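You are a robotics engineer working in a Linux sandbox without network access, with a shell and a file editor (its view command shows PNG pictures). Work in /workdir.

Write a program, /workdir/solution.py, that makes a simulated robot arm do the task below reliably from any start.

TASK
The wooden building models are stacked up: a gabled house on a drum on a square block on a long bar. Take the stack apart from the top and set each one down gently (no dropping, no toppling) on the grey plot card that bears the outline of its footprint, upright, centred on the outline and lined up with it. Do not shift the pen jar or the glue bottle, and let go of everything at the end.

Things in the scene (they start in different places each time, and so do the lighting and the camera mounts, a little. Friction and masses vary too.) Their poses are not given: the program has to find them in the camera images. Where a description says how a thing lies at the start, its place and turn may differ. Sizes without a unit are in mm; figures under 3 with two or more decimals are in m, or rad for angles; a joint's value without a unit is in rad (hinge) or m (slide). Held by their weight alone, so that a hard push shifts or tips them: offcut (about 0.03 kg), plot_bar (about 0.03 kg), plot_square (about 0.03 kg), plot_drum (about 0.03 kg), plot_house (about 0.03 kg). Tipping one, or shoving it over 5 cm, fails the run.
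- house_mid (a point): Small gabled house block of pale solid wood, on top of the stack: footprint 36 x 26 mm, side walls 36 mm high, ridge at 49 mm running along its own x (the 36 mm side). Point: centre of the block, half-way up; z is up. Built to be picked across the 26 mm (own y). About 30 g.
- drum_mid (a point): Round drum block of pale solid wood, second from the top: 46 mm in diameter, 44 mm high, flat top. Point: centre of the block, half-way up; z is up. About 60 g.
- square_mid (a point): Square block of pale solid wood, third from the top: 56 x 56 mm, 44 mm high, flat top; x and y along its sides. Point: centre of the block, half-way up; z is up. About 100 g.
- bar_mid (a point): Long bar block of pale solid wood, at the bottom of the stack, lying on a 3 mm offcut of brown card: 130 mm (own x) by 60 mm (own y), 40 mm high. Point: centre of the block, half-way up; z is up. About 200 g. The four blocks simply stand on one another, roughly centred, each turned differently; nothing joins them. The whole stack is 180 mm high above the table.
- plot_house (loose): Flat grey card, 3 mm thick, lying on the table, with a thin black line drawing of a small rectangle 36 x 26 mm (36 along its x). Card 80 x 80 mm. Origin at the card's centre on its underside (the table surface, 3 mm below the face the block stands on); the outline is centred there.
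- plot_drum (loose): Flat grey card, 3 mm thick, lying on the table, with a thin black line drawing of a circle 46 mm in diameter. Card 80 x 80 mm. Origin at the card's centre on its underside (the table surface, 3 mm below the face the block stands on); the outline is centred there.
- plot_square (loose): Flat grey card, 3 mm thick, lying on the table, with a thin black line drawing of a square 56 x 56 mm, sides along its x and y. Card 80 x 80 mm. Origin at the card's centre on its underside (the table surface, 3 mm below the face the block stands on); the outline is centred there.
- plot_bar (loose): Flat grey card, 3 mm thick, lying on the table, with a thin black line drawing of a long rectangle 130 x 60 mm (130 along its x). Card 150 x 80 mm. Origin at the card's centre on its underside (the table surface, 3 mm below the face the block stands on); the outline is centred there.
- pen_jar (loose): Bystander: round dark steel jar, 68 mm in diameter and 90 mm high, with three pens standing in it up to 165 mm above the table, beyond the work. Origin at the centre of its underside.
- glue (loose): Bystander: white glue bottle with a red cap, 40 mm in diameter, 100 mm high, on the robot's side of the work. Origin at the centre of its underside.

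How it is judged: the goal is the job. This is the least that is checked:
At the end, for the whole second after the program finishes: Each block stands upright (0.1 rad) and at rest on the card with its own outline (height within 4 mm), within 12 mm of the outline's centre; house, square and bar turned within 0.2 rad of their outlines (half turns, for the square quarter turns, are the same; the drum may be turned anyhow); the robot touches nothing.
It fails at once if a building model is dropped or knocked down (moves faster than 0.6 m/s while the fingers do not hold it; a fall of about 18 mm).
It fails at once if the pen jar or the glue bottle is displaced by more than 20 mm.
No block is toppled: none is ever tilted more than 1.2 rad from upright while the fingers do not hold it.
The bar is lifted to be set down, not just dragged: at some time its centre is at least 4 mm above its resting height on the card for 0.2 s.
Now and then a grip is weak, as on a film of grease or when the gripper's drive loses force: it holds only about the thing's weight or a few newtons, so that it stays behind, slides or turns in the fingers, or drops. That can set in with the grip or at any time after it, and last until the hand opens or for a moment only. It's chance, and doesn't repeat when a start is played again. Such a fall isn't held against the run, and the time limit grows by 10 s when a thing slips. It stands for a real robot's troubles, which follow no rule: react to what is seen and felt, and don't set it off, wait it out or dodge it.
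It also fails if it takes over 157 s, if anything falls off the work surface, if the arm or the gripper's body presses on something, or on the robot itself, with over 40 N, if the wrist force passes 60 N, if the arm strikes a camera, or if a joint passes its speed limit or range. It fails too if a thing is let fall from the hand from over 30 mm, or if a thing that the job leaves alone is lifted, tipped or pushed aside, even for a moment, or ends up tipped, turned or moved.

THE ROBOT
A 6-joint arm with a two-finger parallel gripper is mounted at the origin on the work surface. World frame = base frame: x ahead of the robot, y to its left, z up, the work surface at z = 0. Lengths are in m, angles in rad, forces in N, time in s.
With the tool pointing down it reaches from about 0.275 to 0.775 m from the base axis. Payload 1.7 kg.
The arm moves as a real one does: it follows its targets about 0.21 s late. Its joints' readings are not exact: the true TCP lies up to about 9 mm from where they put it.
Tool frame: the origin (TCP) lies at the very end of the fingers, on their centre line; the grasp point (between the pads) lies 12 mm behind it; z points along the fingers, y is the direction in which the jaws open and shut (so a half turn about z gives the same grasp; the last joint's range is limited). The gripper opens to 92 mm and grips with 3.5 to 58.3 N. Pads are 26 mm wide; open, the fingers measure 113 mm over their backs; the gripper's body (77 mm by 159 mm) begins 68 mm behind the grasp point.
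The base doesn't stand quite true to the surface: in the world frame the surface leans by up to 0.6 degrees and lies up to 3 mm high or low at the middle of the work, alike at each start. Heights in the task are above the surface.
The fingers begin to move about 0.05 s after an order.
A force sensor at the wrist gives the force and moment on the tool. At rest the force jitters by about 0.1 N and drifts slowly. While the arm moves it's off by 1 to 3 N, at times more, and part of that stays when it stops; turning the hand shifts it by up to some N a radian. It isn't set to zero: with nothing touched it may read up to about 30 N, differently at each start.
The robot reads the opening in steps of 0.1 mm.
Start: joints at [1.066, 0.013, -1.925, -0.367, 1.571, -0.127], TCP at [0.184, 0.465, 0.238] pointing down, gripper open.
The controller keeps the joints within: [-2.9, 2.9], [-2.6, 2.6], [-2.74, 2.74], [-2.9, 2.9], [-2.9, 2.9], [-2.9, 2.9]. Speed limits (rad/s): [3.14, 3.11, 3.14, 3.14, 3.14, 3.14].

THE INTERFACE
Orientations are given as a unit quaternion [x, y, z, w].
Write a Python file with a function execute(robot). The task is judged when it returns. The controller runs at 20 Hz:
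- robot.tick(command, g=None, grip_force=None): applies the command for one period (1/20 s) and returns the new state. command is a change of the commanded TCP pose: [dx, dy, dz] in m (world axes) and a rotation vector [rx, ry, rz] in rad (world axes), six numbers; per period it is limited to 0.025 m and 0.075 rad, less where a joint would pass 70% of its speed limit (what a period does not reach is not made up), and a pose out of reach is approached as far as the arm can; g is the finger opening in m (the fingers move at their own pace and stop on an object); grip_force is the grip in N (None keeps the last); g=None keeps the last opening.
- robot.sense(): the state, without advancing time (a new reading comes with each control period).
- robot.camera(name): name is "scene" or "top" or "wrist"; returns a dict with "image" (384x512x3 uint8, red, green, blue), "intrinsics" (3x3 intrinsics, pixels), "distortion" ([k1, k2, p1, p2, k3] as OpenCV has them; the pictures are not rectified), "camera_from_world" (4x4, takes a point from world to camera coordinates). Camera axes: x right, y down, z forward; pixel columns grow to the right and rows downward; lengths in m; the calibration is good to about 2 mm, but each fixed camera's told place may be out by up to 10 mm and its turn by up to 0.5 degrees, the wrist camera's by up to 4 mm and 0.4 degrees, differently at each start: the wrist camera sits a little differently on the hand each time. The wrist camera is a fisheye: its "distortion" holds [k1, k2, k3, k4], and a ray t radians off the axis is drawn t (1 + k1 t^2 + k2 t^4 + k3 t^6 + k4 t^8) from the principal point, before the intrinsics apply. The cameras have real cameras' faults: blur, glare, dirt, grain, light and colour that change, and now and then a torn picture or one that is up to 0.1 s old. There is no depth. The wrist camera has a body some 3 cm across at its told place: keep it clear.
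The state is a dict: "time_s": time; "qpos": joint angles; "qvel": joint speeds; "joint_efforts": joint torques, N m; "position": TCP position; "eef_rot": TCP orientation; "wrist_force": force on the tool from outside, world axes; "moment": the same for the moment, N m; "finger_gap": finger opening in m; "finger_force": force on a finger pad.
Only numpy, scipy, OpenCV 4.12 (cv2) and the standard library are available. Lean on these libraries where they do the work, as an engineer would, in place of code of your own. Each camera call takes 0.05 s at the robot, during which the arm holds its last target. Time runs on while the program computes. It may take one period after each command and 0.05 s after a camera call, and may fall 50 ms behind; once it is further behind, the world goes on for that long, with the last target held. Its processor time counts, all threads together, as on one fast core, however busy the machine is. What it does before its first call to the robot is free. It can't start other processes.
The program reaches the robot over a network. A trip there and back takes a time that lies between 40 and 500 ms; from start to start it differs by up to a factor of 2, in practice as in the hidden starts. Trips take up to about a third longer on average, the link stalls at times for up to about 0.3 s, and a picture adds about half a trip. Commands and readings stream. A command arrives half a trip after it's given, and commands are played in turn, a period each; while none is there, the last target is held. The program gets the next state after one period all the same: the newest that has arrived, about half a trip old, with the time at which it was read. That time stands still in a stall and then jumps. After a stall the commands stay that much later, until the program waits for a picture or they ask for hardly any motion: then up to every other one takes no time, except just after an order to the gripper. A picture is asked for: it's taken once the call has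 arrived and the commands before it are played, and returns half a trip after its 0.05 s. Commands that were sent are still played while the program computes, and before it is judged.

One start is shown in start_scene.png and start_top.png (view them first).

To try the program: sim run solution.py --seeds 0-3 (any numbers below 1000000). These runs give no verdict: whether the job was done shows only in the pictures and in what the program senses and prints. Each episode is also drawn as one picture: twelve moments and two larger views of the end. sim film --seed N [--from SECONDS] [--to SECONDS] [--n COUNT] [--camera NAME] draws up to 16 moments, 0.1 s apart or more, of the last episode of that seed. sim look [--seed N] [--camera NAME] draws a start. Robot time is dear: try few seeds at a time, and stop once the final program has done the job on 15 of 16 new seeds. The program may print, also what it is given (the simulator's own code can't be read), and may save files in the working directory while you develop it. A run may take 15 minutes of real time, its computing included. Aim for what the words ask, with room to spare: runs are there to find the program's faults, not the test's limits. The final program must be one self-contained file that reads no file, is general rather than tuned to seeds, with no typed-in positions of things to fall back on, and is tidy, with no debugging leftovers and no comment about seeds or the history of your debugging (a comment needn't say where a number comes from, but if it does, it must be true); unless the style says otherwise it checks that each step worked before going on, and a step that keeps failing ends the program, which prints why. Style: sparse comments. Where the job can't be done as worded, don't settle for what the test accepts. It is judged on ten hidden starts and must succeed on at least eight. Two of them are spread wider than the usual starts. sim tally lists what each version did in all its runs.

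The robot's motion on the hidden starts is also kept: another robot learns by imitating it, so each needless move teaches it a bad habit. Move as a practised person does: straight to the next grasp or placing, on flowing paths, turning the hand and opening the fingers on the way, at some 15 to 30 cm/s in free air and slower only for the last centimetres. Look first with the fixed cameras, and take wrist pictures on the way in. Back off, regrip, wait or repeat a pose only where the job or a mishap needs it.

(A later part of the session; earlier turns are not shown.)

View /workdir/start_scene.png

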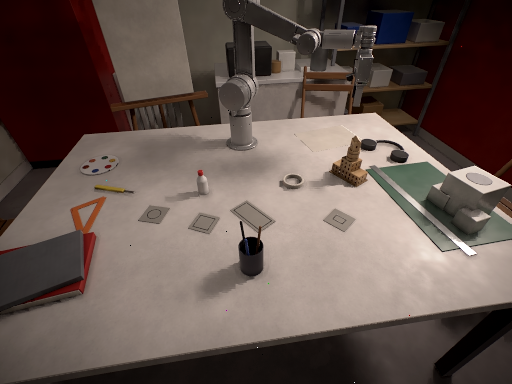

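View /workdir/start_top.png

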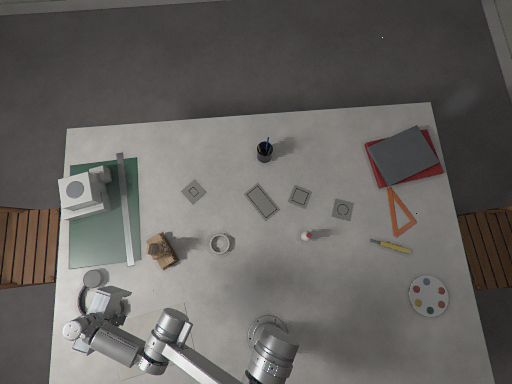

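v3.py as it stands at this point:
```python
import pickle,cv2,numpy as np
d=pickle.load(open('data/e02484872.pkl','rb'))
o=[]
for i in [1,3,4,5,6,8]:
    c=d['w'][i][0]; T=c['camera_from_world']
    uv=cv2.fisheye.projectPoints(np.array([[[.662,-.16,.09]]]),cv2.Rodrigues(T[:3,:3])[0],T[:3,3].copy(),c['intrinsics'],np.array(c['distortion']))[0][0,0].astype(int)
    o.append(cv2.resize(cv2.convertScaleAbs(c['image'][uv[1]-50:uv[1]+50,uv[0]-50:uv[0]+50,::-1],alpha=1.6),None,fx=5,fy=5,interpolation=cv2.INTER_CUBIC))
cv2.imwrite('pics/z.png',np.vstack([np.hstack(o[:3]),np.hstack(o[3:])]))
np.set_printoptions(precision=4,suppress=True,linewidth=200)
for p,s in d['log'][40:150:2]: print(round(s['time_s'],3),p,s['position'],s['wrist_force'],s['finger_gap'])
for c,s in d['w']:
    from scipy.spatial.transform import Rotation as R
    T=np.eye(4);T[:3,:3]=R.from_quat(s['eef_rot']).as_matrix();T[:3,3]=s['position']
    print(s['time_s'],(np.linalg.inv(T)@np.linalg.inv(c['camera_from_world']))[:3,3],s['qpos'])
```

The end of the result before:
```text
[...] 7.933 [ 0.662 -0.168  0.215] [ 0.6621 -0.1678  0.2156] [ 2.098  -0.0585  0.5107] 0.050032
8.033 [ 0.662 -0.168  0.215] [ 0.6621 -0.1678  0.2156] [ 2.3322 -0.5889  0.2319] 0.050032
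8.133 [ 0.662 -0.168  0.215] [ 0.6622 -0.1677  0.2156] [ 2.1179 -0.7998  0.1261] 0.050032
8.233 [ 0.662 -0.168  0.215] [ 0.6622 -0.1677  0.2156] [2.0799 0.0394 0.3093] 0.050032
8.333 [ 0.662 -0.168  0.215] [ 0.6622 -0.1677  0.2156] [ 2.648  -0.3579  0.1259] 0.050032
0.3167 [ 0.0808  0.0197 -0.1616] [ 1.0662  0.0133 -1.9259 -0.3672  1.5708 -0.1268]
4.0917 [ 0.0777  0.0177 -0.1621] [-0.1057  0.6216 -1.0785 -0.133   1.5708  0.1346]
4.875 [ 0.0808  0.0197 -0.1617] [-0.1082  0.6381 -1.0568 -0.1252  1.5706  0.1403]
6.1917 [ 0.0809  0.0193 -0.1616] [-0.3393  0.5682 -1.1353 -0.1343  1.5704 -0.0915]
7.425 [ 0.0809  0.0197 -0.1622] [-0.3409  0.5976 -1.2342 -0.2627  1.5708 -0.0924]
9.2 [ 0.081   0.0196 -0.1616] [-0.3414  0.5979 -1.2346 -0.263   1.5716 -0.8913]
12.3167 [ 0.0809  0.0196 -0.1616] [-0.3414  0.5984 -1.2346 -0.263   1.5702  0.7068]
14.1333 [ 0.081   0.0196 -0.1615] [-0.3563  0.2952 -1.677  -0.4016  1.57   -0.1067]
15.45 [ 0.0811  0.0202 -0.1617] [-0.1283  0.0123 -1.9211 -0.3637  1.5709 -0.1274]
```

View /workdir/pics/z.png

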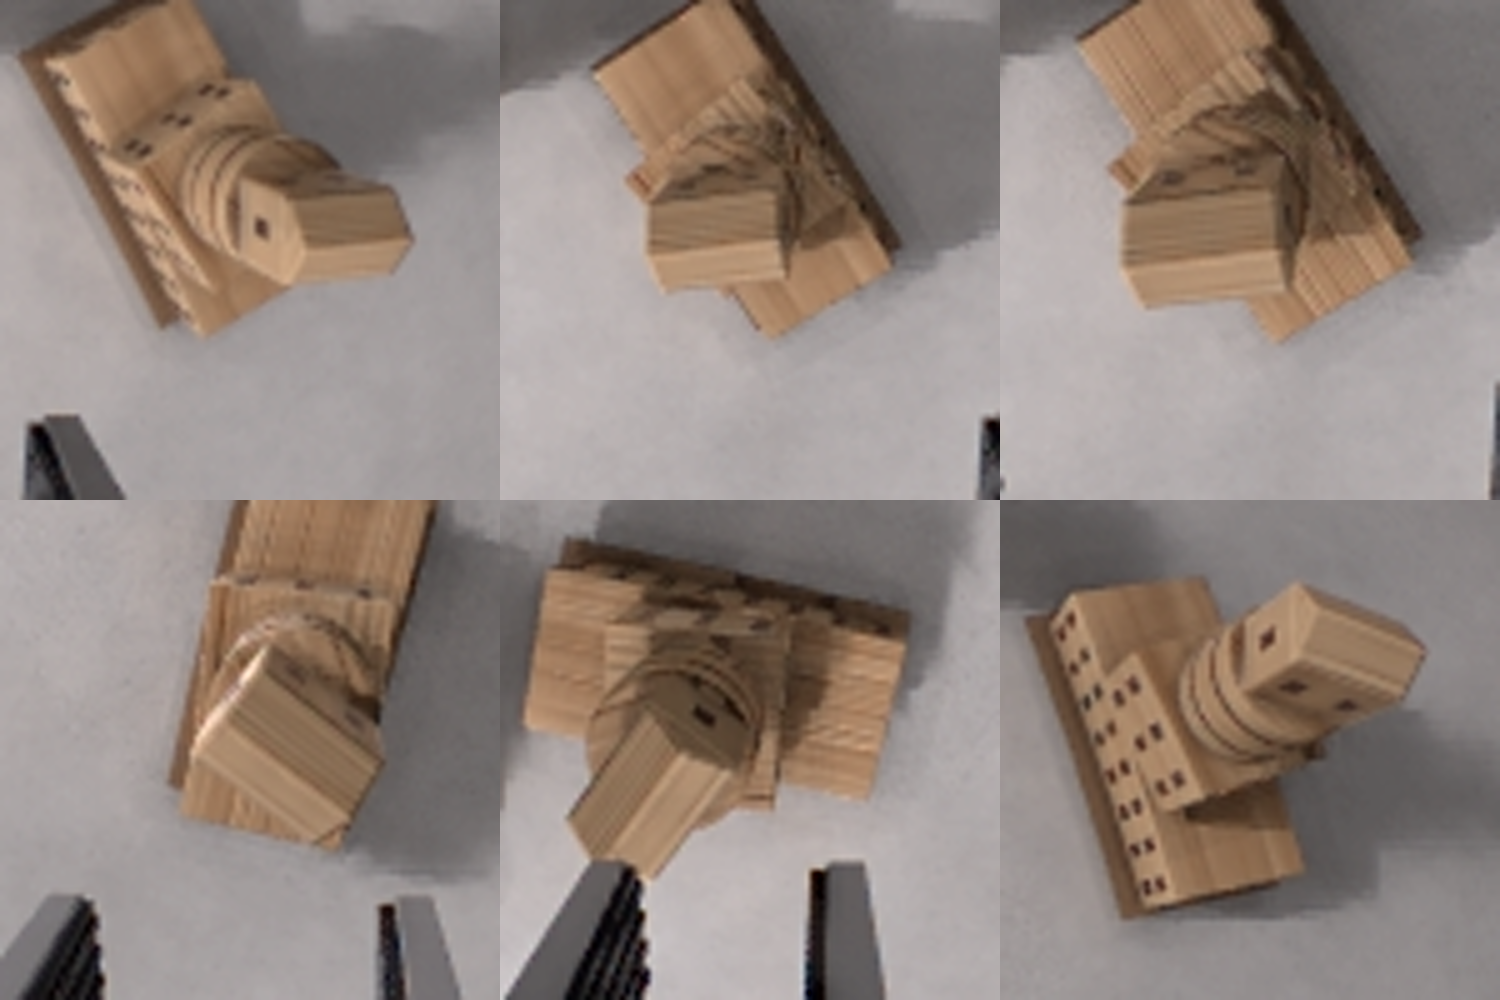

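```bash
cd /workdir; cat > p1.py <<'E'
import cv2
import numpy as np
from scipy.spatial import ConvexHull
from scipy.spatial.transform import Rotation as Rot

cv2.setNumThreads(1)
RNG = np.random.default_rng(0)
F32 = np.float32
UP = np.array([0.0, 0.0, 1.0])
CARD = 0.003


# ---------------------------------------------------------------- geometry

def pose(xyz=(0, 0, 0), yaw=0.0, rot=None):
    T = np.eye(4)
    T[:3, :3] = (Rot.from_rotvec(yaw * UP) if rot is None else rot).as_matrix()
    T[:3, 3] = xyz
    return T


def moved(T, d):
    T = T.copy()
    T[:3, 3] += d
    return T


def apply(T, pts):
    return pts @ T[:3, :3].T + T[:3, 3]


def yaw_of(T):
    return np.arctan2(T[1, 0], T[0, 0])


def wrap(a, period=2 * np.pi):
    return (a + period / 2) % period - period / 2


def rectangle(lx, ly):
    return np.array([[1, 1], [-1, 1], [-1, -1], [1, -1]]) * [lx / 2, ly / 2]


def circle(radius, n):
    a = np.arange(n) * 2 * np.pi / n
    return radius * np.c_[np.cos(a), np.sin(a)]


def prism(outline, z0, z1):
    return np.vstack([np.c_[outline, np.full(len(outline), z)] for z in (z0, z1)])


def subdivide(a, b, step):
    """Midpoints and vectors of short pieces of the segment a-b."""
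    n = max(1, round(np.linalg.norm(b - a) / step))
    return a + np.outer((np.arange(n) + 0.5) / n, b - a), np.tile((b - a) / n, (n, 1))


# ---------------------------------------------------------------- pictures

def blur(img, sigma):
    return cv2.GaussianBlur(img, (0, 0), sigma)


def gradient(img):
    return np.dstack([cv2.Sobel(img, cv2.CV_32F, 1, 0, scale=1 / 8),
                      cv2.Sobel(img, cv2.CV_32F, 0, 1, scale=1 / 8)])


def log_colour(img):
    """Log brightness, warmth (red over blue) and redness (red over green)."""
    img = img.astype(F32) + 6
    r, g, b = cv2.split(cv2.log(img))
    return cv2.log(img @ F32([0.3, 0.5, 0.2])), r - b, r - g


class Plan:
    """A fixed camera's picture, which can be laid onto any level plane."""
    STEP = 0.0025
    X, Y = np.meshgrid(np.arange(0.16, 0.95, STEP), np.arange(-0.66, 0.66, STEP), indexing="ij")

    def __init__(self, pic):
        self.pic = pic
        img = cv2.undistort(pic["image"], pic["intrinsics"], np.asarray(pic["distortion"]))
        self.P = pic["intrinsics"] @ pic["camera_from_world"][:3]
        self.light, self.warm, self.red = log_colour(img)

    def at(self, channel, z):
        grid = np.array([[0, self.STEP, self.X[0, 0]], [self.STEP, 0, self.Y[0, 0]], [0, 0, z], [0, 0, 1]])
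        return cv2.warpPerspective(channel, self.P @ grid, self.X.shape[::-1], borderMode=cv2.BORDER_REPLICATE,
                                   flags=cv2.INTER_LINEAR | cv2.WARP_INVERSE_MAP)

    def spot(self, channel, z, radius):
        """How much a disc at height z stands out from what is around it."""
        img, n = self.at(channel, z), 2 * round(radius / self.STEP * 0.8) + 1
        return cv2.blur(img, (n, n)) - cv2.blur(img, (3 * n, 3 * n))

    @classmethod
    def peak(cls, score):
        i = np.unravel_index(score.argmax(), score.shape)
        return np.array([cls.X[i], cls.Y[i], 0.0]), score[i]

    @classmethod
    def away(cls, p, radius):
        return np.hypot(cls.X - p[0], cls.Y - p[1]) > radius


REACHABLE = (Plan.away((0, 0), 0.26) & ~Plan.away((0, 0), 0.8))


def find_stack(top, scene):
    column = [scene.spot(scene.warm, z, 0.022) for z in (0.03, 0.07, 0.11, 0.15)]
    above = top.spot(top.warm, 0.05, 0.035).clip(0)
    return Plan.peak(np.sqrt(np.sort(column, 0)[:2].mean(0).clip(0) * above) * REACHABLE)


def find_jar(top, scene):
    a, b = (np.min([-v.spot(v.light, z, 0.03) for z in (0.03, 0.07)], 0).clip(0) for v in (top, scene))
    rough, score = Plan.peak(a * b * Plan.away((0, 0), 0.3))
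    return Plan.peak(-top.spot(top.light, 0.048, 0.036) * ~Plan.away(rough, 0.03))[0], np.sqrt(score)


def find_glue(top, scene, stack, jar):
    a, b = (v.spot(2 * v.red - v.warm, 0.092, 0.01).clip(0) for v in (top, scene))
    b = cv2.dilate(b, np.ones((19, 19), np.uint8))
    free = Plan.away(stack, 0.06) & Plan.away(jar, 0.08) & REACHABLE
    return Plan.peak(np.sqrt(a * (b + 0.05)) * free)
E
cat > t1.py <<'E'
from p1 import *
import pickle,glob,time
np.set_printoptions(precision=3,suppress=True)
ims=[]
for f in sorted(glob.glob('data/s*')):
    d=pickle.load(open(f,'rb'));t=time.time()
    top,sc=Plan(d['top'][0]),Plan(d['scene'][0])
    s=find_stack(top,sc);j=find_jar(top,sc);g=find_glue(top,sc,s[0],j[0])
    print(f,*s,*j,*g,time.time()-t)
E
python3 t1.py
```

```text
data/s00.pkl [ 0.588 -0.528  0.   ] 0.26891154 [ 0.855 -0.015  0.   ] 0.76409876 [ 0.37  -0.138  0.   ] 0.6435926 0.20443296432495117
data/s01.pkl [ 0.613 -0.513  0.   ] 0.24961114 [ 0.745 -0.01   0.   ] 0.6698255 [ 0.34  -0.203  0.   ] 0.70584303 0.17411518096923828
data/s02.pkl [ 0.6  -0.52  0.  ] 0.32030326 [ 0.835 -0.     0.   ] 0.9188584 [ 0.413 -0.133  0.   ] 0.6108979 0.14160609245300293
data/s03.pkl [ 0.595 -0.53   0.   ] 0.28979456 [ 0.793 -0.023  0.   ] 0.91170996 [ 0.415 -0.203  0.   ] 0.72088164 0.12395381927490234
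data/s04.pkl [ 0.603 -0.52   0.   ] 0.27519011 [0.775 0.05  0.   ] 0.76773983 [ 0.373 -0.175  0.   ] 0.6636803 0.12348151206970215
data/s05.pkl [ 0.595 -0.53   0.   ] 0.2361525 [0.743 0.032 0.   ] 0.8266812 [ 0.353 -0.193  0.   ] 0.75458443 0.12278223037719727
data/s06.pkl [ 0.593 -0.535  0.   ] 0.2775522 [ 0.815 -0.     0.   ] 0.97818136 [ 0.37 -0.18  0.  ] 0.72692704 0.11825108528137207
data/s07.pkl [ 0.595 -0.515  0.   ] 0.33143592 [0.78  0.002 0.   ] 1.0085666 [ 0.388 -0.155  0.   ] 0.74313307 0.12212252616882324
data/s08.pkl [ 0.613 -0.513  0.   ] 0.2566914 [0.745 0.025 0.   ] 0.856655 [ 0.385 -0.2    0.   ] 0.69704926 0.12111639976501465
data/s09.pkl [ 0.603 -0.513  0.   ] 0.3125197 [ 0.783 -0.015  0.   ] 0.9657409 [ 0.398 -0.17   0.   ] 0.8333953 0.1187431812286377
data/s10.pkl [ 0.595 -0.523  0.   ] 0.2654236 [ 0.753 -0.005  0.   ] 0.8872141 [ 0.38  -0.183  0.   ] 0.68016356 0.11751580238342285
data/s11.pkl [ 0.593 -0.523  0.   ] 0.24587627 [ 0.793 -0.063  0.   ] 0.7983657 [ 0.36  -0.118  0.   ] 0.62247485 0.12168192863464355
data/s12.pkl [ 0.605 -0.515  0.   ] 0.26719987 [0.75 0.02 0.  ] 0.8626503 [ 0.383 -0.12   0.   ] 0.6845799 0.12648701667785645
data/s13.pkl [ 0.59 -0.53  0.  ] 0.26357216 [ 0.92  -0.098  0.   ] 0.8034216 [ 0.39  -0.168  0.   ] 0.6687609 0.12306666374206543
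data/s14.pkl [ 0.608 -0.513  0.   ] 0.25696617 [0.818 0.065 0.   ] 0.8166256 [ 0.34 -0.13  0.  ] 0.685224 0.13523125648498535
data/s15.pkl [ 0.605 -0.515  0.   ] 0.32057723 [ 0.793 -0.003  0.   ] 0.8447372 [ 0.42  -0.155  0.   ] 0.7237994 0.12646079063415527
data/s16.pkl [ 0.61  -0.515  0.   ] 0.2196773 [ 0.743 -0.043  0.   ] 0.7515905 [ 0.358 -0.185  0.   ] 0.62407255 0.1278820037841797
data/s17.pkl [ 0.605 -0.518  0.   ] 0.22837341 [ 0.785 -0.028  0.   ] 1.1605452 [ 0.32  -0.155  0.   ] 0.6570461 0.12933683395385742
```

```bash
cd /workdir; cat > t2.py <<'E'
from p1 import *
import pickle,glob,time
rows=[]
for k in [0,2,5,11,13]:
    d=pickle.load(open('data/s%02d.pkl'%k,'rb'))
    r=[]
    for n in ['top','scene']:
        v=Plan(d[n][0]); sl=(slice(80,290),slice(60,470))
        w=v.warm-np.median(v.warm[sl]); rd=v.red-np.median(v.red[sl])
        r+=[d[n][0]['image'][sl][...,::-1], cv2.cvtColor(cv2.convertScaleAbs(np.clip(np.minimum(w,0.4)-2*np.clip(rd-.55*w,0,9),0,1)[sl],alpha=600),cv2.COLOR_GRAY2BGR)]
    rows.append(np.hstack(r))
cv2.imwrite('pics/z.png',np.vstack(rows))
E
python3 t2.py
```

View /workdir/pics/z.png

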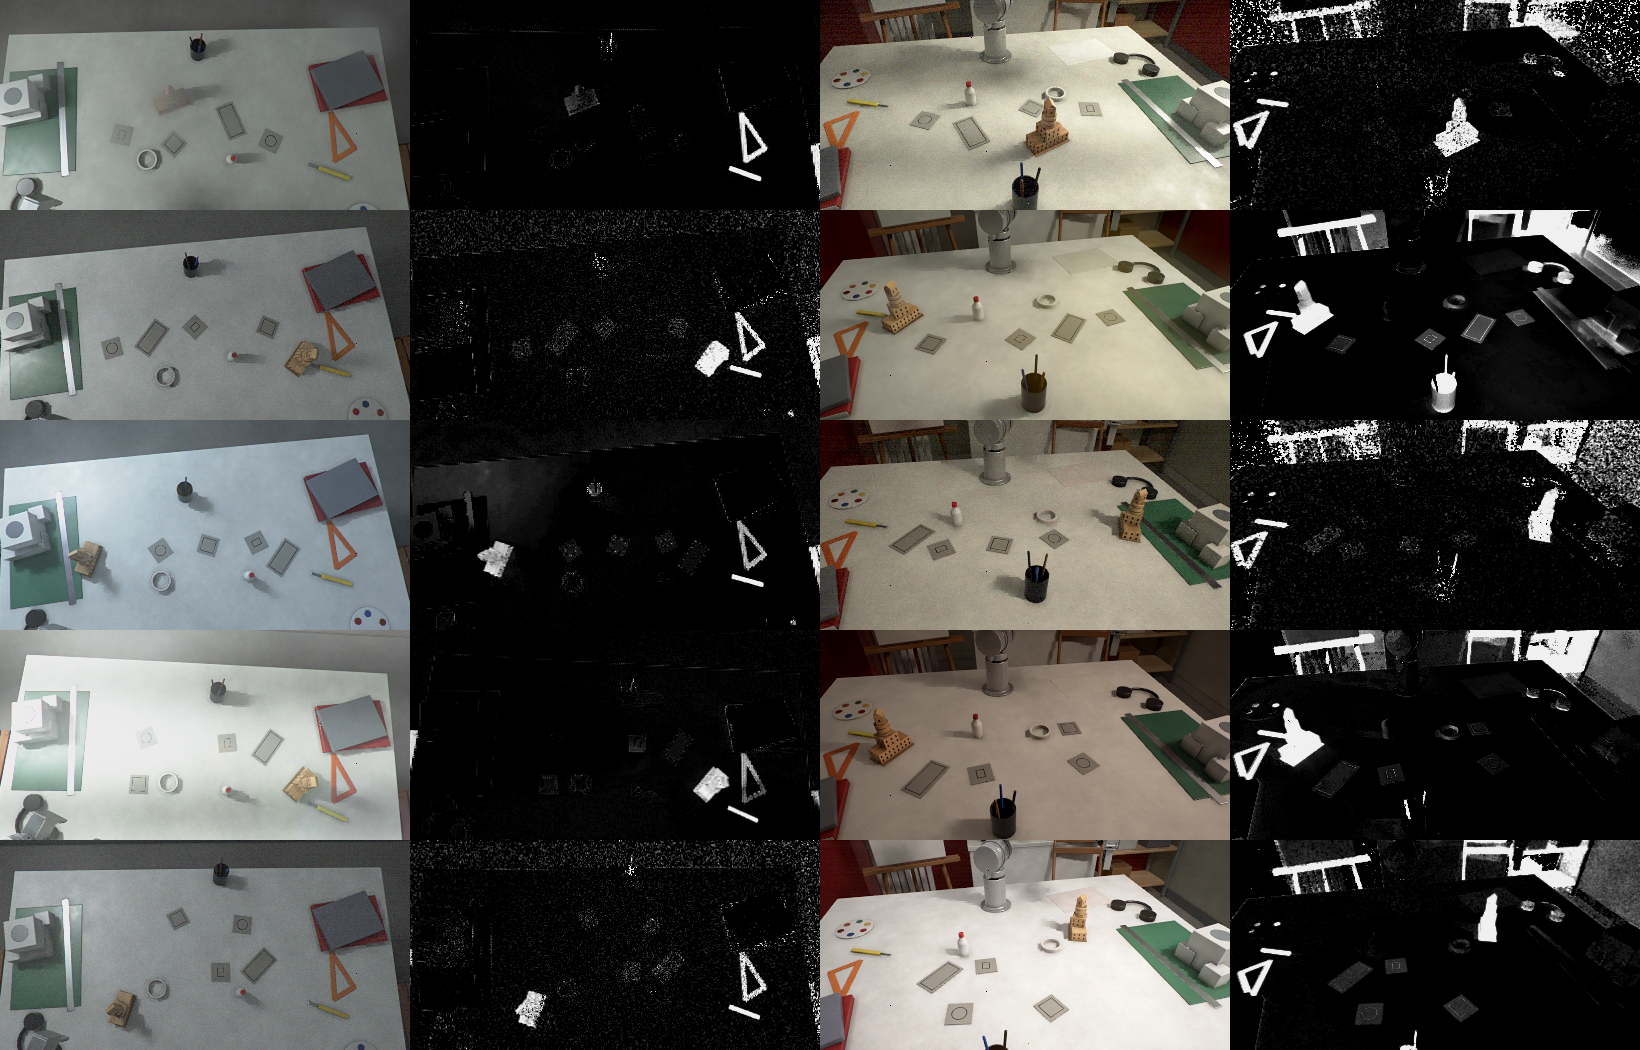

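```bash
cd /workdir; python3 - <<'E'
s=open('p1.py').read()
a=s.index('def log_colour'); b=s.index('class Plan')
s=s[:a]+'''def table_colour(pic):
    return np.median(pic["image"][100:280:4, 120:390:4].reshape(-1, 3), 0).astype(F32) + 1


def channels(img, table):
    """Log brightness, woodiness and redness, each relative to the table's colour."""
    img = img.astype(F32) / table + 0.2
    r, g, b = cv2.split(cv2.log(img))
    warm, red = r - b, r - g
    wood = np.minimum(warm, 0.45) - 2 * np.maximum(red - 0.6 * warm - 0.04, 0)
    return cv2.log(img @ F32([0.3, 0.5, 0.2])), wood.clip(0), 2 * red - warm


'''+s[b:]
s=s.replace("self.light, self.warm, self.red = log_colour(img)","self.light, self.wood, self.red = channels(img, table_colour(pic))")
a=s.index('def find_stack'); b=s.index('def find_jar')
s=s[:a]+'''def solid_wood(view, z, width):
    n = round(width / Plan.STEP) | 1
    return cv2.blur(cv2.erode(blur(view.at(view.wood, z), 1.5), np.ones((n, n), np.uint8)), (9, 9))


def find_stack(top, scene):
    column = np.mean([solid_wood(scene, z, 0.015) for z in (0.03, 0.07, 0.11, 0.14)], 0)
    return Plan.peak(np.sqrt(column * solid_wood(top, 0.05, 0.04)) * REACHABLE)


'''+s[b:]
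s=s.replace("v.spot(2 * v.red - v.warm,","v.spot(v.red,")
open('p1.py','w').write(s)
E
python3 t1.py
cat > p2.py <<'E'
from p1 import *

class Block:
    """A convex block, origin at the centre of its underside, with sample points on its edges."""

    def __init__(self, name, corners, turn, marks=()):
        self.name, self.corners, self.turn = name, corners, turn
        self.size = np.ptp(corners, axis=0)
        self.centre = np.array([0, 0, self.size[2] / 2])
        hull = ConvexHull(corners)
        self.planes, face = np.unique(hull.equations.round(6) + 0.0, axis=0, return_inverse=True)
        rows, groups = [], {}
        for i, tri in enumerate(hull.simplices):
            for k, j in enumerate(hull.neighbors[i]):
                if face[i] < face[j]:
                    a, b = corners[np.delete(tri, k)]
                    na, nb = self.planes[face[i], :3], self.planes[face[j], :3]
                    if np.cross(na, nb) @ (b - a) < 0:
                        a, b = b, a
                    group = len(groups) if turn else (round(np.arctan2(a[1], a[0]) * 3 / np.pi), a[2])
                    group = groups.setdefault(group, len(groups))
                    for p, d in zip(*subdivide(a, b, self.size.max() / 9)):
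                        rows.append([*p, *d, face[i], face[j], group, na @ nb < 0.8])
        rows = np.array(rows)
        self.points, self.steps = rows[:, :3], rows[:, 3:6]
        self.left, self.right, group, self.sharp = rows[:, 6:].T.astype(int)
        self.groups = np.eye(len(groups), dtype=F32)[group]
        self.marks = np.reshape(marks, (-1, 3))
        self.mark_face = (self.marks @ self.planes[:, :3].T + self.planes[:, 3]).argmax(1)


HOUSE = Block("house", np.vstack([prism(rectangle(0.036, 0.026), 0, 0.036),
                                  [[0.018, 0, 0.049], [-0.018, 0, 0.049]]]), np.pi)
DRUM = Block("drum", prism(circle(0.0231, 20), 0, 0.044), 0)
SQUARE = Block("square", prism(rectangle(0.056, 0.056), 0, 0.044), np.pi / 2)
BAR = Block("bar", prism(rectangle(0.13, 0.06), 0, 0.04), np.pi)
OFFCUT = Block("offcut", prism(rectangle(0.14, 0.07), -CARD, 0), np.pi)
BLOCKS = [HOUSE, DRUM, SQUARE, BAR]


class Look:
    """An undistorted close-up of one place, cut from a picture of any camera."""

    def __init__(self, pic, target, radius):
        T, K, D = pic["camera_from_world"], pic["intrinsics"], np.asarray(pic["distortion"])
        aim = apply(T, target)
        self.range = np.linalg.norm(aim)
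        turn = Rot.align_vectors([UP], [aim / self.range])[0].as_matrix()
        self.zoom = np.clip(60 * self.range / (radius * K[0, 0]), 1.0, 2.5)
        f = self.zoom * K[0, 0]
        self.scale = f / self.range
        n = int(min(radius * self.scale, 170))
        new = np.array([[f, 0, n], [0, f, n], [0, 0, 1]])
        library = cv2.fisheye if len(D) == 4 else cv2
        u, v = library.initUndistortRectifyMap(K, D, turn, new, (2 * n + 1, 2 * n + 1), cv2.CV_32FC1)
        self.image = cv2.remap(pic["image"], u, v, cv2.INTER_CUBIC, borderMode=cv2.BORDER_REPLICATE)
        self.valid = (u > 0) & (u < 511) & (v > 0) & (v < (272 if len(D) == 4 else 383))
        self.P = new @ turn @ T[:3]
        self.eye = np.linalg.inv(T)[:3, 3]
        self.light, self.wood, _ = channels(self.image, table_colour(pic))

    def project(self, poses, pts):
        q = (self.P @ poses).astype(F32) @ np.c_[pts, np.ones(len(pts))].T.astype(F32)
        return q[..., 0, :] / q[..., 2, :], q[..., 1, :] / q[..., 2, :]

    def cover(self, things):
        mask = np.zeros(self.light.shape, np.uint8)
        for corners, T in things:
            uv = np.stack(self.project(T, corners), -1).clip(-2000, 2000)
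            cv2.fillConvexPoly(mask, (cv2.convexHull(uv) * 16).astype(np.int32), 1, shift=4)
        return mask

    def grown(self, mask, pixels):
        n = 2 * round(pixels * self.zoom) + 1
        return cv2.dilate(mask, np.ones((n, n), np.uint8))


def sample(img, u, v):
    return cv2.remap(img, u, v, cv2.INTER_LINEAR)


def saturate(g, knee):
    return g / (np.linalg.norm(g, axis=-1, keepdims=True) + knee)


class BlockMatch:
    """Scores poses of a block by its outline, its creases and its dark marks in one close-up."""

    def __init__(self, look, block, guess, front=(), behind=()):
        self.look, self.block = look, block
        hidden = look.cover(front) | ~look.valid
        others = look.cover(behind)
        wood = blur(look.wood, 0.6 * look.zoom)
        near = look.grown(look.cover([(block.corners, guess)]) | others, 3) > 0
        level = max(np.percentile(wood[near], 80), 0.1) if near.any() else 0.4
        self.wood = (wood / level * 1.5 - 0.2).clip(0, 1).astype(F32)
        self.seen = 1 - look.grown(hidden, 1).astype(F32)
        self.alone = 1 - blur(look.grown(others, 1).astype(F32), look.zoom)
        self.maps = {}

    def layers(self, sigma):
        if sigma not in self.maps:
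            look, s = self.look, sigma * self.look.zoom
            wood, light = blur(self.wood, s), blur(look.light, 0.7 * s)
            outline = gradient(wood) * (2.5 * s * self.seen * self.alone)[..., None]
            crease = saturate(gradient(light) * look.zoom, 0.06 / sigma) * self.seen[..., None]
            stray = (0.3 - wood).clip(0) * self.seen / 0.3
            dark = blur(look.light, np.hypot(0.004 * look.scale, s)) - blur(look.light, np.hypot(0.001 * look.scale, s / 2))
            dark = np.tanh(dark / 0.15) * self.seen
            self.maps[sigma] = np.dstack([outline, crease]).astype(F32), stray.astype(F32), dark.astype(F32)
        return self.maps[sigma]

    def __call__(self, poses, sigma):
        b, look = self.block, self.look
        edges, stray, dark = self.layers(sigma)
        eye = np.einsum("hji,hj->hi", poses[:, :3, :3], look.eye - poses[:, :3, 3])
        facing = (eye @ b.planes[:, :3].T + b.planes[:, 3]) / look.range
        lit = (facing > 0).astype(F32)
        side, shown = lit[:, b.left] - lit[:, b.right], np.maximum(lit[:, b.left], lit[:, b.right])
        u, v = look.project(poses, b.points)
        u1, v1 = look.project(poses, b.points + b.steps)
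        nx, ny = v1 - v, u - u1
        g = sample(edges, u, v)
        score = ((g[..., 0] * nx + g[..., 1] * ny) * side).sum(1)
        crease = (g[..., 2] * nx + g[..., 3] * ny) * np.where(b.sharp, shown, side)
        score += 0.6 * np.abs(crease @ b.groups).sum(1)
        score -= (sample(stray, u, v) * np.hypot(nx, ny) * shown).sum(1)
        if len(b.marks):
            u, v = look.project(poses, b.marks)
            weight = (3 * facing[:, b.mark_face]).clip(0, 1)
            score += (sample(dark, u, v) * weight).sum(1) * b.mark_weight * look.scale
        return score / look.zoom


def nudge(T, pivot, d):
    """Poses made from T by shifts d[:, :3] and turns d[:, 3:] about a point of its own."""
    turn = Rot.from_rotvec(d[:, 3:]).as_matrix()
    poses = np.tile(np.eye(4), (len(d), 1, 1))
    poses[:, :3, :3] = turn @ T[:3, :3]
    poses[:, :3, 3] = apply(T, pivot) + d[:, :3] - poses[:, :3, :3] @ pivot
    return poses


def fit(matches, T, spread, pivot=np.zeros(3), sigmas=(2, 2, 2, 1, 1, 1, 1, 1), count=120, prior=1.0):
    """Cross-entropy search around T; spread gives the doubt in x, y, z and about the three axes."""
    spread = np.asarray(spread, float)
    mean, root = np.zeros(6), np.diag((spread > 0) * 1.0)
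    for i, sigma in enumerate(sigmas):
        d = mean + RNG.standard_normal((count * (2 if i == 0 else 1), 6)) @ root.T
        d[0] = mean
        poses = nudge(T, pivot, d * spread)
        score = sum(m(poses, sigma) for m in matches) - prior * (d ** 2).sum(1)
        best = d[np.argsort(-score)[:count // 8]]
        weights = np.linspace(2, 0.2, len(best))
        weights /= weights.sum()
        root = np.linalg.cholesky(np.cov(best.T, aweights=weights) + 0.15 * root @ root.T + 1e-12 * np.eye(6))
        mean = weights @ best
    T = nudge(T, pivot, mean[None] * spread)
    return T[0], sum(m(T, 1) for m in matches)[0]


def upright(xy, z, yaw):
    return [xy, xy, z, 0, 0, yaw]

def draw(look,things,z=3):
    im=cv2.resize(cv2.convertScaleAbs(look.image[...,::-1],alpha=170/np.percentile(look.image,70)),None,fx=z,fy=z,interpolation=cv2.INTER_CUBIC)
    for b,T in things:
        if hasattr(b,'planes'):
            e=apply(np.linalg.inv(T),look.eye); lit=b.planes[:,:3]@e+b.planes[:,3]>0
            m=np.where(b.sharp,lit[b.left]|lit[b.right],lit[b.left]^lit[b.right]); p=b.points[m]
        else: p=b.points
        for u,v in zip(*look.project(T,p)): cv2.circle(im,(int((u+.5)*z),int((v+.5)*z)),1,(0,255,0) if hasattr(b,'planes') else (0,0,255),-1)
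    return im
def sheet(ims,name,cols=4,size=380):
    ims=[cv2.resize(i,(size,size),interpolation=cv2.INTER_AREA) for i in ims]
    ims+=[ims[0]*0]*(-len(ims)%cols)
    cv2.imwrite(name,np.vstack([np.hstack(ims[i:i+cols]) for i in range(0,len(ims),cols)]))
E
cat > p3.py <<'E'
from p2 import *
BASES = {BAR: CARD, SQUARE: CARD + 0.04, DRUM: CARD + 0.084, HOUSE: CARD + 0.128}

def stack_match(look, stack, block, shift=np.zeros(3)):
    order = list(stack)
    things = [(b.corners, moved(T, shift)) for b, T in stack.items()]
    i = order.index(block)
    return BlockMatch(look, block, things[i][1], things[:i], things[i + 1:])

def best_yaw(matches, block, T, steps):
    pass
E
cat > t3.py <<'E'
from p3 import *
import pickle,glob,time
np.set_printoptions(precision=4,suppress=True)
d=pickle.load(open('data/e02484872.pkl','rb'))
ims=[]
for i in [1,2,8,3,4,5,6,7]:
    L=Look(d['w'][i][0],np.array([.69,-.165,.09]),.11)
    st={HOUSE:pose([.69,-.168,.131],1.3),DRUM:pose([.69,-.168,.087]),SQUARE:pose([.69,-.168,.043],.5),BAR:pose([.69,-.168,.003],.3)}
    t=time.time()
    for it in range(3):
      for b in [BAR,HOUSE,DRUM,SQUARE]:
        st[b],s=fit([stack_match(L,st,b)],st[b],upright(.008/(1+it),0.002,.25/(1+it)*(b.turn>0)),b.centre)
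    print(time.time()-t,[np.r_[T[:3,3],yaw_of(T)] for T in st.values()])
    ims.append(draw(L,st.items()))
sheet(ims,'pics/z.png')
E
python3 t3.py
```

View /workdir/pics/z.png

```text
data/s00.pkl [0.348 0.635 0.   ] nan [ 0.855 -0.015  0.   ] 0.5905599 [ 0.37  -0.138  0.   ] 0.49231738 0.13313770294189453
data/s01.pkl [0.26  0.622 0.   ] nan [ 0.743 -0.01   0.   ] 0.53055394 [ 0.34  -0.203  0.   ] 0.55870044 0.08506298065185547
data/s02.pkl [ 0.16  -0.435  0.   ] nan [ 0.835 -0.     0.   ] 0.6840924 [ 0.413 -0.133  0.   ] 0.47078633 0.0725395679473877
data/s03.pkl [0.333 0.602 0.   ] nan [ 0.793 -0.023  0.   ] 0.6979906 [ 0.415 -0.203  0.   ] 0.56182194 0.07375121116638184
data/s04.pkl [0.303 0.617 0.   ] nan [0.773 0.05  0.   ] 0.60911787 [ 0.373 -0.175  0.   ] 0.5144545 0.08661651611328125
data/s05.pkl [0.33  0.642 0.   ] nan [0.743 0.032 0.   ] 0.65209544 [ 0.353 -0.19   0.   ] 0.56821656 0.10212540626525879
data/s06.pkl [0.163 0.09  0.   ] nan [ 0.815 -0.     0.   ] 0.7202123 [ 0.37 -0.18  0.  ] 0.517935 0.07229256629943848
data/s07.pkl [0.175 0.342 0.   ] nan [0.78  0.002 0.   ] 0.76683366 [ 0.388 -0.155  0.   ] 0.58918893 0.0671851634979248
data/s08.pkl [0.16  0.127 0.   ] nan [0.745 0.025 0.   ] 0.66261697 [ 0.385 -0.2    0.   ] 0.542268 0.06746268272399902
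data/s09.pkl [0.508 0.587 0.   ] nan [ 0.783 -0.015  0.   ] 0.72547317 [ 0.398 -0.17   0.   ] 0.59773177 0.06681466102600098
data/s10.pkl [ 0.688 -0.51   0.   ] nan [ 0.753 -0.005  0.   ] 0.6809809 [ 0.38  -0.183  0.   ] 0.52564776 0.0721433162689209
data/s11.pkl [0.163 0.632 0.   ] nan [ 0.79  -0.063  0.   ] 0.56466156 [ 0.36  -0.118  0.   ] 0.46556592 0.06807971000671387
data/s12.pkl [0.173 0.08  0.   ] nan [0.75 0.02 0.  ] 0.65573347 [ 0.383 -0.12   0.   ] 0.53815395 0.06755876541137695
data/s13.pkl [0.35 0.55 0.  ] nan [ 0.92  -0.098  0.   ] 0.58886147 [ 0.39  -0.168  0.   ] 0.5150238 0.06630825996398926
data/s14.pkl [0.24  0.405 0.   ] nan [0.818 0.065 0.   ] 0.6264364 [ 0.34 -0.13  0.  ] 0.537481 0.06744813919067383
data/s15.pkl [0.34  0.605 0.   ] nan [ 0.793 -0.003  0.   ] 0.67648464 [ 0.42  -0.155  0.   ] 0.5613571 0.06754469871520996
data/s16.pkl [ 0.16  -0.085  0.   ] nan [ 0.743 -0.043  0.   ] 0.5869518 [ 0.358 -0.185  0.   ] 0.4977362 0.06814122200012207
data/s17.pkl [0.398 0.287 0.   ] nan [ 0.785 -0.028  0.   ] 0.78876656 [ 0.32  -0.155  0.   ] 0.509611 0.0696265697479248
0.39577269554138184 [array([ 0.6848, -0.1612,  0.1261,  1.4509]), array([ 0.6848, -0.1596,  0.0864,  0.    ]), array([ 0.6872, -0.1573,  0.0407,  0.4429]), array([ 0.688 , -0.15  ,  0.0075,  0.2898])]
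0.3983123302459717 [array([ 0.6848, -0.1615,  0.1257,  1.4374]), array([ 0.6887, -0.1582,  0.0852,  0.    ]), array([ 0.687 , -0.1572,  0.0412,  0.4336]), array([ 0.6872, -0.1478,  0.0037,  0.304 ])]
0.3773031234741211 [array([ 0.6832, -0.1605,  0.1252,  1.4382]), array([ 0.6812, -0.1547,  0.0846,  0.    ]), array([ 0.6834, -0.1567,  0.0412,  0.4337]), array([ 0.6779, -0.1489,  0.0012,  0.2983])]
0.38958144187927246 [array([ 0.6857, -0.1622,  0.1279,  1.4283]), array([ 0.6899, -0.1673,  0.0869,  0.    ]), array([ 0.6931, -0.1676,  0.0446,  0.3073]), array([ 0.6869, -0.1587,  0.0061,  0.2954])]
0.4180796146392822 [array([ 0.6874, -0.1643,  0.1315,  1.5021]), array([ 0.689 , -0.168 ,  0.0881,  0.    ]), array([ 0.6932, -0.1685,  0.0438,  0.3097]), array([ 0.6863, -0.1622,  0.0015,  0.2914])]
0.41840434074401855 [array([ 0.688 , -0.1604,  0.131 ,  1.5037]), array([ 0.6903, -0.1534,  0.0877,  0.    ]), array([ 0.6892, -0.1577,  0.0448,  0.3177]), array([ 0.6874, -0.1533,  0.0079,  0.2844])]
0.40909361839294434 [array([ 0.6845, -0.1655,  0.1309,  1.4215]), array([ 0.6851, -0.1642,  0.0888,  0.    ]), array([ 0.6898, -0.1705,  0.0434,  0.3597]), array([ 0.6862, -0.1628,  0.0003,  0.2832])]
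0.413482666015625 [array([ 0.6846, -0.1599,  0.1317,  1.4689]), array([ 0.6941, -0.1589,  0.0889,  0.    ]), array([ 0.6743, -0.1627,  0.0514,  0.2854]), array([ 0.6828, -0.1591,  0.0045,  0.3038])]
/workdir/p1.py:124: RuntimeWarning: invalid value encountered in sqrt
  return Plan.peak(np.sqrt(column * solid_wood(top, 0.05, 0.04)) * REACHABLE)
```

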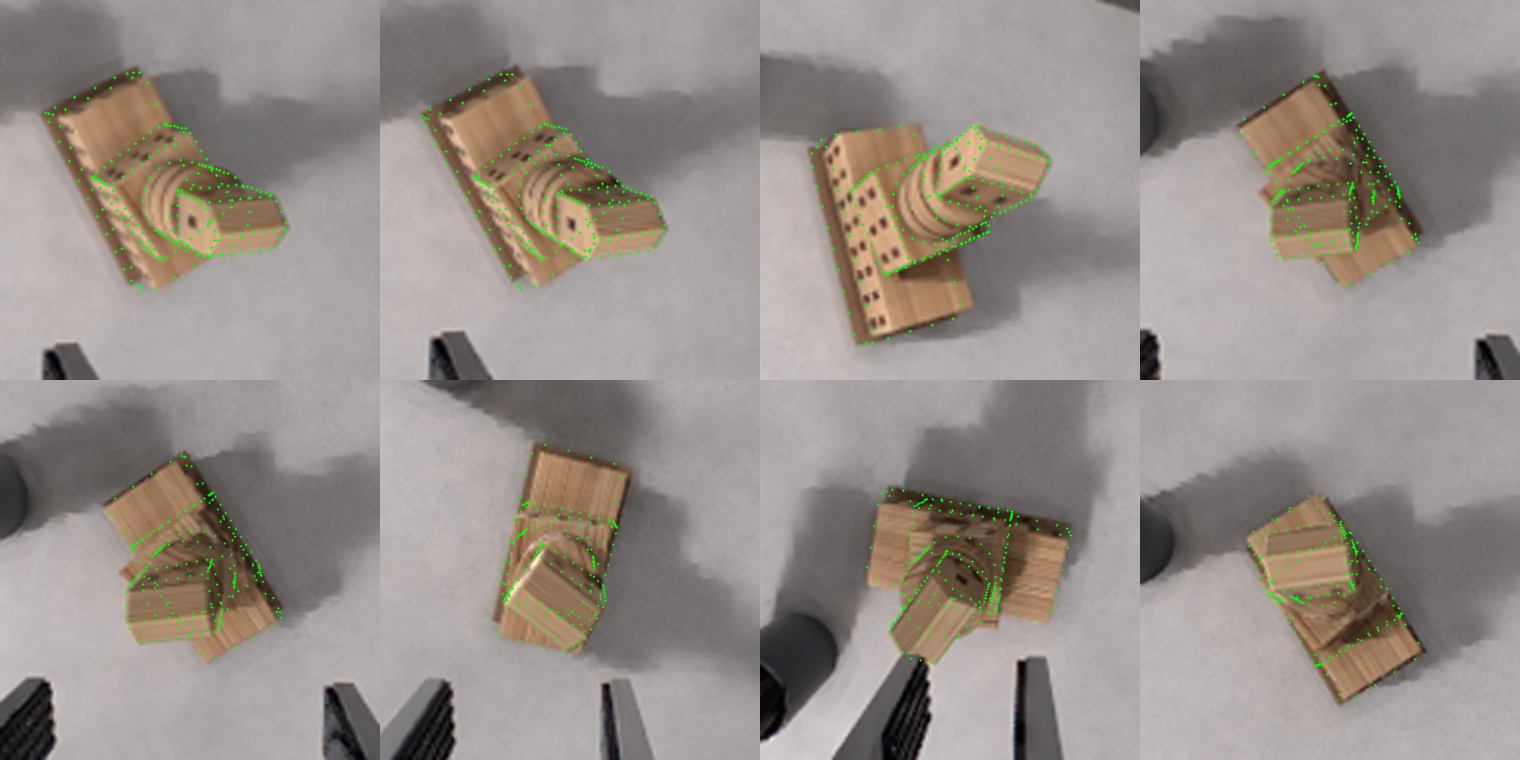

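```bash
cd /workdir; sed -i 's/np.sqrt(column \* solid_wood(top, 0.05, 0.04)) \* REACHABLE/np.sqrt((column * solid_wood(top, 0.05, 0.04)).clip(0)) * REACHABLE/; s/np.sqrt(a \* (b + 0.05))/np.sqrt(a * (b + 0.05))/' p1.py; python3 t1.py | cut -c1-50; cat p1.py > explore.py; cat >> explore.py <<'E'

import pickle
R=Rot
def down(y,t=0): return R.from_euler('z',y)*R.from_euler('y',t)*R.from_euler('x',np.pi)
def execute(robot):
    s=robot.sense(); out={'s':s,'w':[],'log':[],'m':[]}
    for n in ['top','scene']: out[n]=[robot.camera(n)]
    st=find_stack(Plan(out['top'][0]),Plan(out['scene'][0]))[0][:2]; print(st); out['st']=st
    p=s['position'].copy(); r=R.from_quat(s['eef_rot'])
    def go(q,rr,g=None,wait=6,every=0):
        nonlocal p,r
        d=np.array(q)-p; w=(rr*r.inv()).as_rotvec()
        n=int(max(np.linalg.norm(d)/.25,np.linalg.norm(w)/.8,.5)*20*1.3)
        u=np.linspace(0,1,n+1); u=u*u*(3-2*u)
        for i,k in enumerate(list(np.diff(u))+[0]*wait):
            s=robot.tick(np.r_[d*k,w*k],g); p=p+d*k; out['log'].append((p.copy(),s))
            if every and i%every==0: out['m'].append((robot.camera('wrist'),robot.sense()))
        r=rr
    def pic(): out['w'].append((robot.camera('wrist'),robot.sense()))
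    for a in [1.5,2.3,3.1,3.9,4.7]:
        u=np.array([np.cos(a),np.sin(a)])
        go([*(st+.12*u),.17],down(a-np.pi,-.75)) if False else go([*(st+.19*u+[.03,0]),.19],down(a-np.pi if a>2 else -1.2,-0.35)); pic()
    go([.45,-.1,.24],down(0)); go([.55,.15,.24],down(0),every=3,wait=0); go([.45,-.1,.24],down(0),every=3);pic()
    go([.30,0.02,.2],down(0),g=0.03);go([.30,0.02,.02],down(0),wait=10)
    f0=robot.sense()['wrist_force'][2]
    for i in range(45):
        s=robot.tick([0,0,-.001,0,0,0]); p[2]-=.001
        print(s['time_s'],p[2].round(4),s['position'][2].round(4),(s['wrist_force'][2]-f0).round(2))
        if s['wrist_force'][2]-f0>3:break
    for i in range(10):
        s=robot.tick([0]*6); print(s['time_s'],p[2].round(4),s['position'][2].round(4),(s['wrist_force'][2]-f0).round(2))
    go([.30,0.02,.1],down(0))
    k='%08d'%int(abs(out['s']['wrist_force'][0])*1e6); print(k)
    pickle.dump(out,open('data/f%s.pkl'%k,'wb'))
E
sim run explore.py --seeds 16
```

```text
data/s00.pkl [0.61  0.105 0.   ] 0.10264857 [ 0.85
data/s01.pkl [ 0.423 -0.09   0.   ] 0.29469007 [ 0
data/s02.pkl [ 0.375 -0.413  0.   ] 0.25816038 [ 0
data/s03.pkl [ 0.693 -0.163  0.   ] 0.3435014 [ 0.
data/s04.pkl [ 0.558 -0.27   0.   ] 0.27804318 [0.
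data/s05.pkl [0.503 0.457 0.   ] 0.2412163 [0.743 
data/s06.pkl [0.4   0.237 0.   ] 0.21143667 [ 0.81
data/s07.pkl [0.55  0.035 0.   ] 0.31218228 [0.78 
data/s08.pkl [0.33  0.327 0.   ] 0.23397078 [0.745
data/s09.pkl [0.603 0.01  0.   ] 0.22132826 [ 0.78
data/s10.pkl [ 0.59  -0.223  0.   ] 0.29919085 [ 0
data/s11.pkl [ 0.42  -0.435  0.   ] 0.30361584 [ 0
data/s12.pkl [0.578 0.027 0.   ] 0.25357527 [0.75 
data/s13.pkl [0.353 0.312 0.   ] 0.27372083 [ 0.92
data/s14.pkl [ 0.545 -0.153  0.   ] 0.27223197 [0.
data/s15.pkl [0.558 0.15  0.   ] 0.2476571 [ 0.793
data/s16.pkl [0.523 0.06  0.   ] 0.25602257 [ 0.74
data/s17.pkl [ 0.463 -0.135  0.   ] 0.2713323 [ 0.
seed 16: stopped at 24.93 s: the force at the wrist passed 60 N (24.93 s)
  peaks (forces smoothed over 0.04 s; joint_speed as a share of its limit): {'wrist_N': 64.05, 'joint_speed': 0.59}
  printed:
    [0.5225 0.06  ]
    22.9667 0.019 0.0333 0.11
    23.025 0.018 0.0331 0.03
    23.075 0.017 0.0329 -0.01
    23.125 0.016 0.0326 0.1
    23.175 0.015 0.0321 0.36
    23.225 0.014 0.0313 0.29
    23.275 0.013 0.0303 0.54
    23.3167 0.012 0.0293 0.14
    23.375 0.011 0.028 0.15
    23.425 0.01 0.027 0.35
    23.475 0.009 0.0259 0.41
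    23.525 0.008 0.0249 0.27
    23.575 0.007 0.0238 0.31
    23.625 0.006 0.0228 0.08
    23.675 0.005 0.0218 0.14
    23.725 0.004 0.0208 0.1
    23.775 0.003 0.0198 0.13
    23.825 0.002 0.0189 0.26
    23.875 0.001 0.018 0.18
    23.925 -0.0 0.0171 0.2
    23.975 -0.001 0.0161 0.3
    24.0167 -0.002 0.0153 0.25
    24.075 -0.003 0.0142 0.22
    24.1167 -0.004 0.0133 -0.11
    24.175 -0.005 0.0122 0.5
    24.225 -0.006 0.0112 0.26
    24.275 -0.007 0.0102 0.16
    24.3167 -0.008 0.0094 0.02
    24.375 -0.009 0.0082 0.06
    24.4167 -0.01 0.0074 0.06
    24.4667 -0.011 0.0064 -0.14
    24.525 -0.012 0.0052 -0.4
    24.575 -0.013 0.0042 -0.21
    24.625 -0.014 0.0032 0.37
    24.675 -0.015 0.0022 0.42
    24.725 -0.016 0.0012 0.2
    24.775 -0.017 0.0002 -0.04
    24.825 -0.018 -0.0008 -0.13
    24.875 -0.019 -0.0016 36.24
seed 16 drawn, picture: /workdir/pics/film_22_16.png
1 run
```

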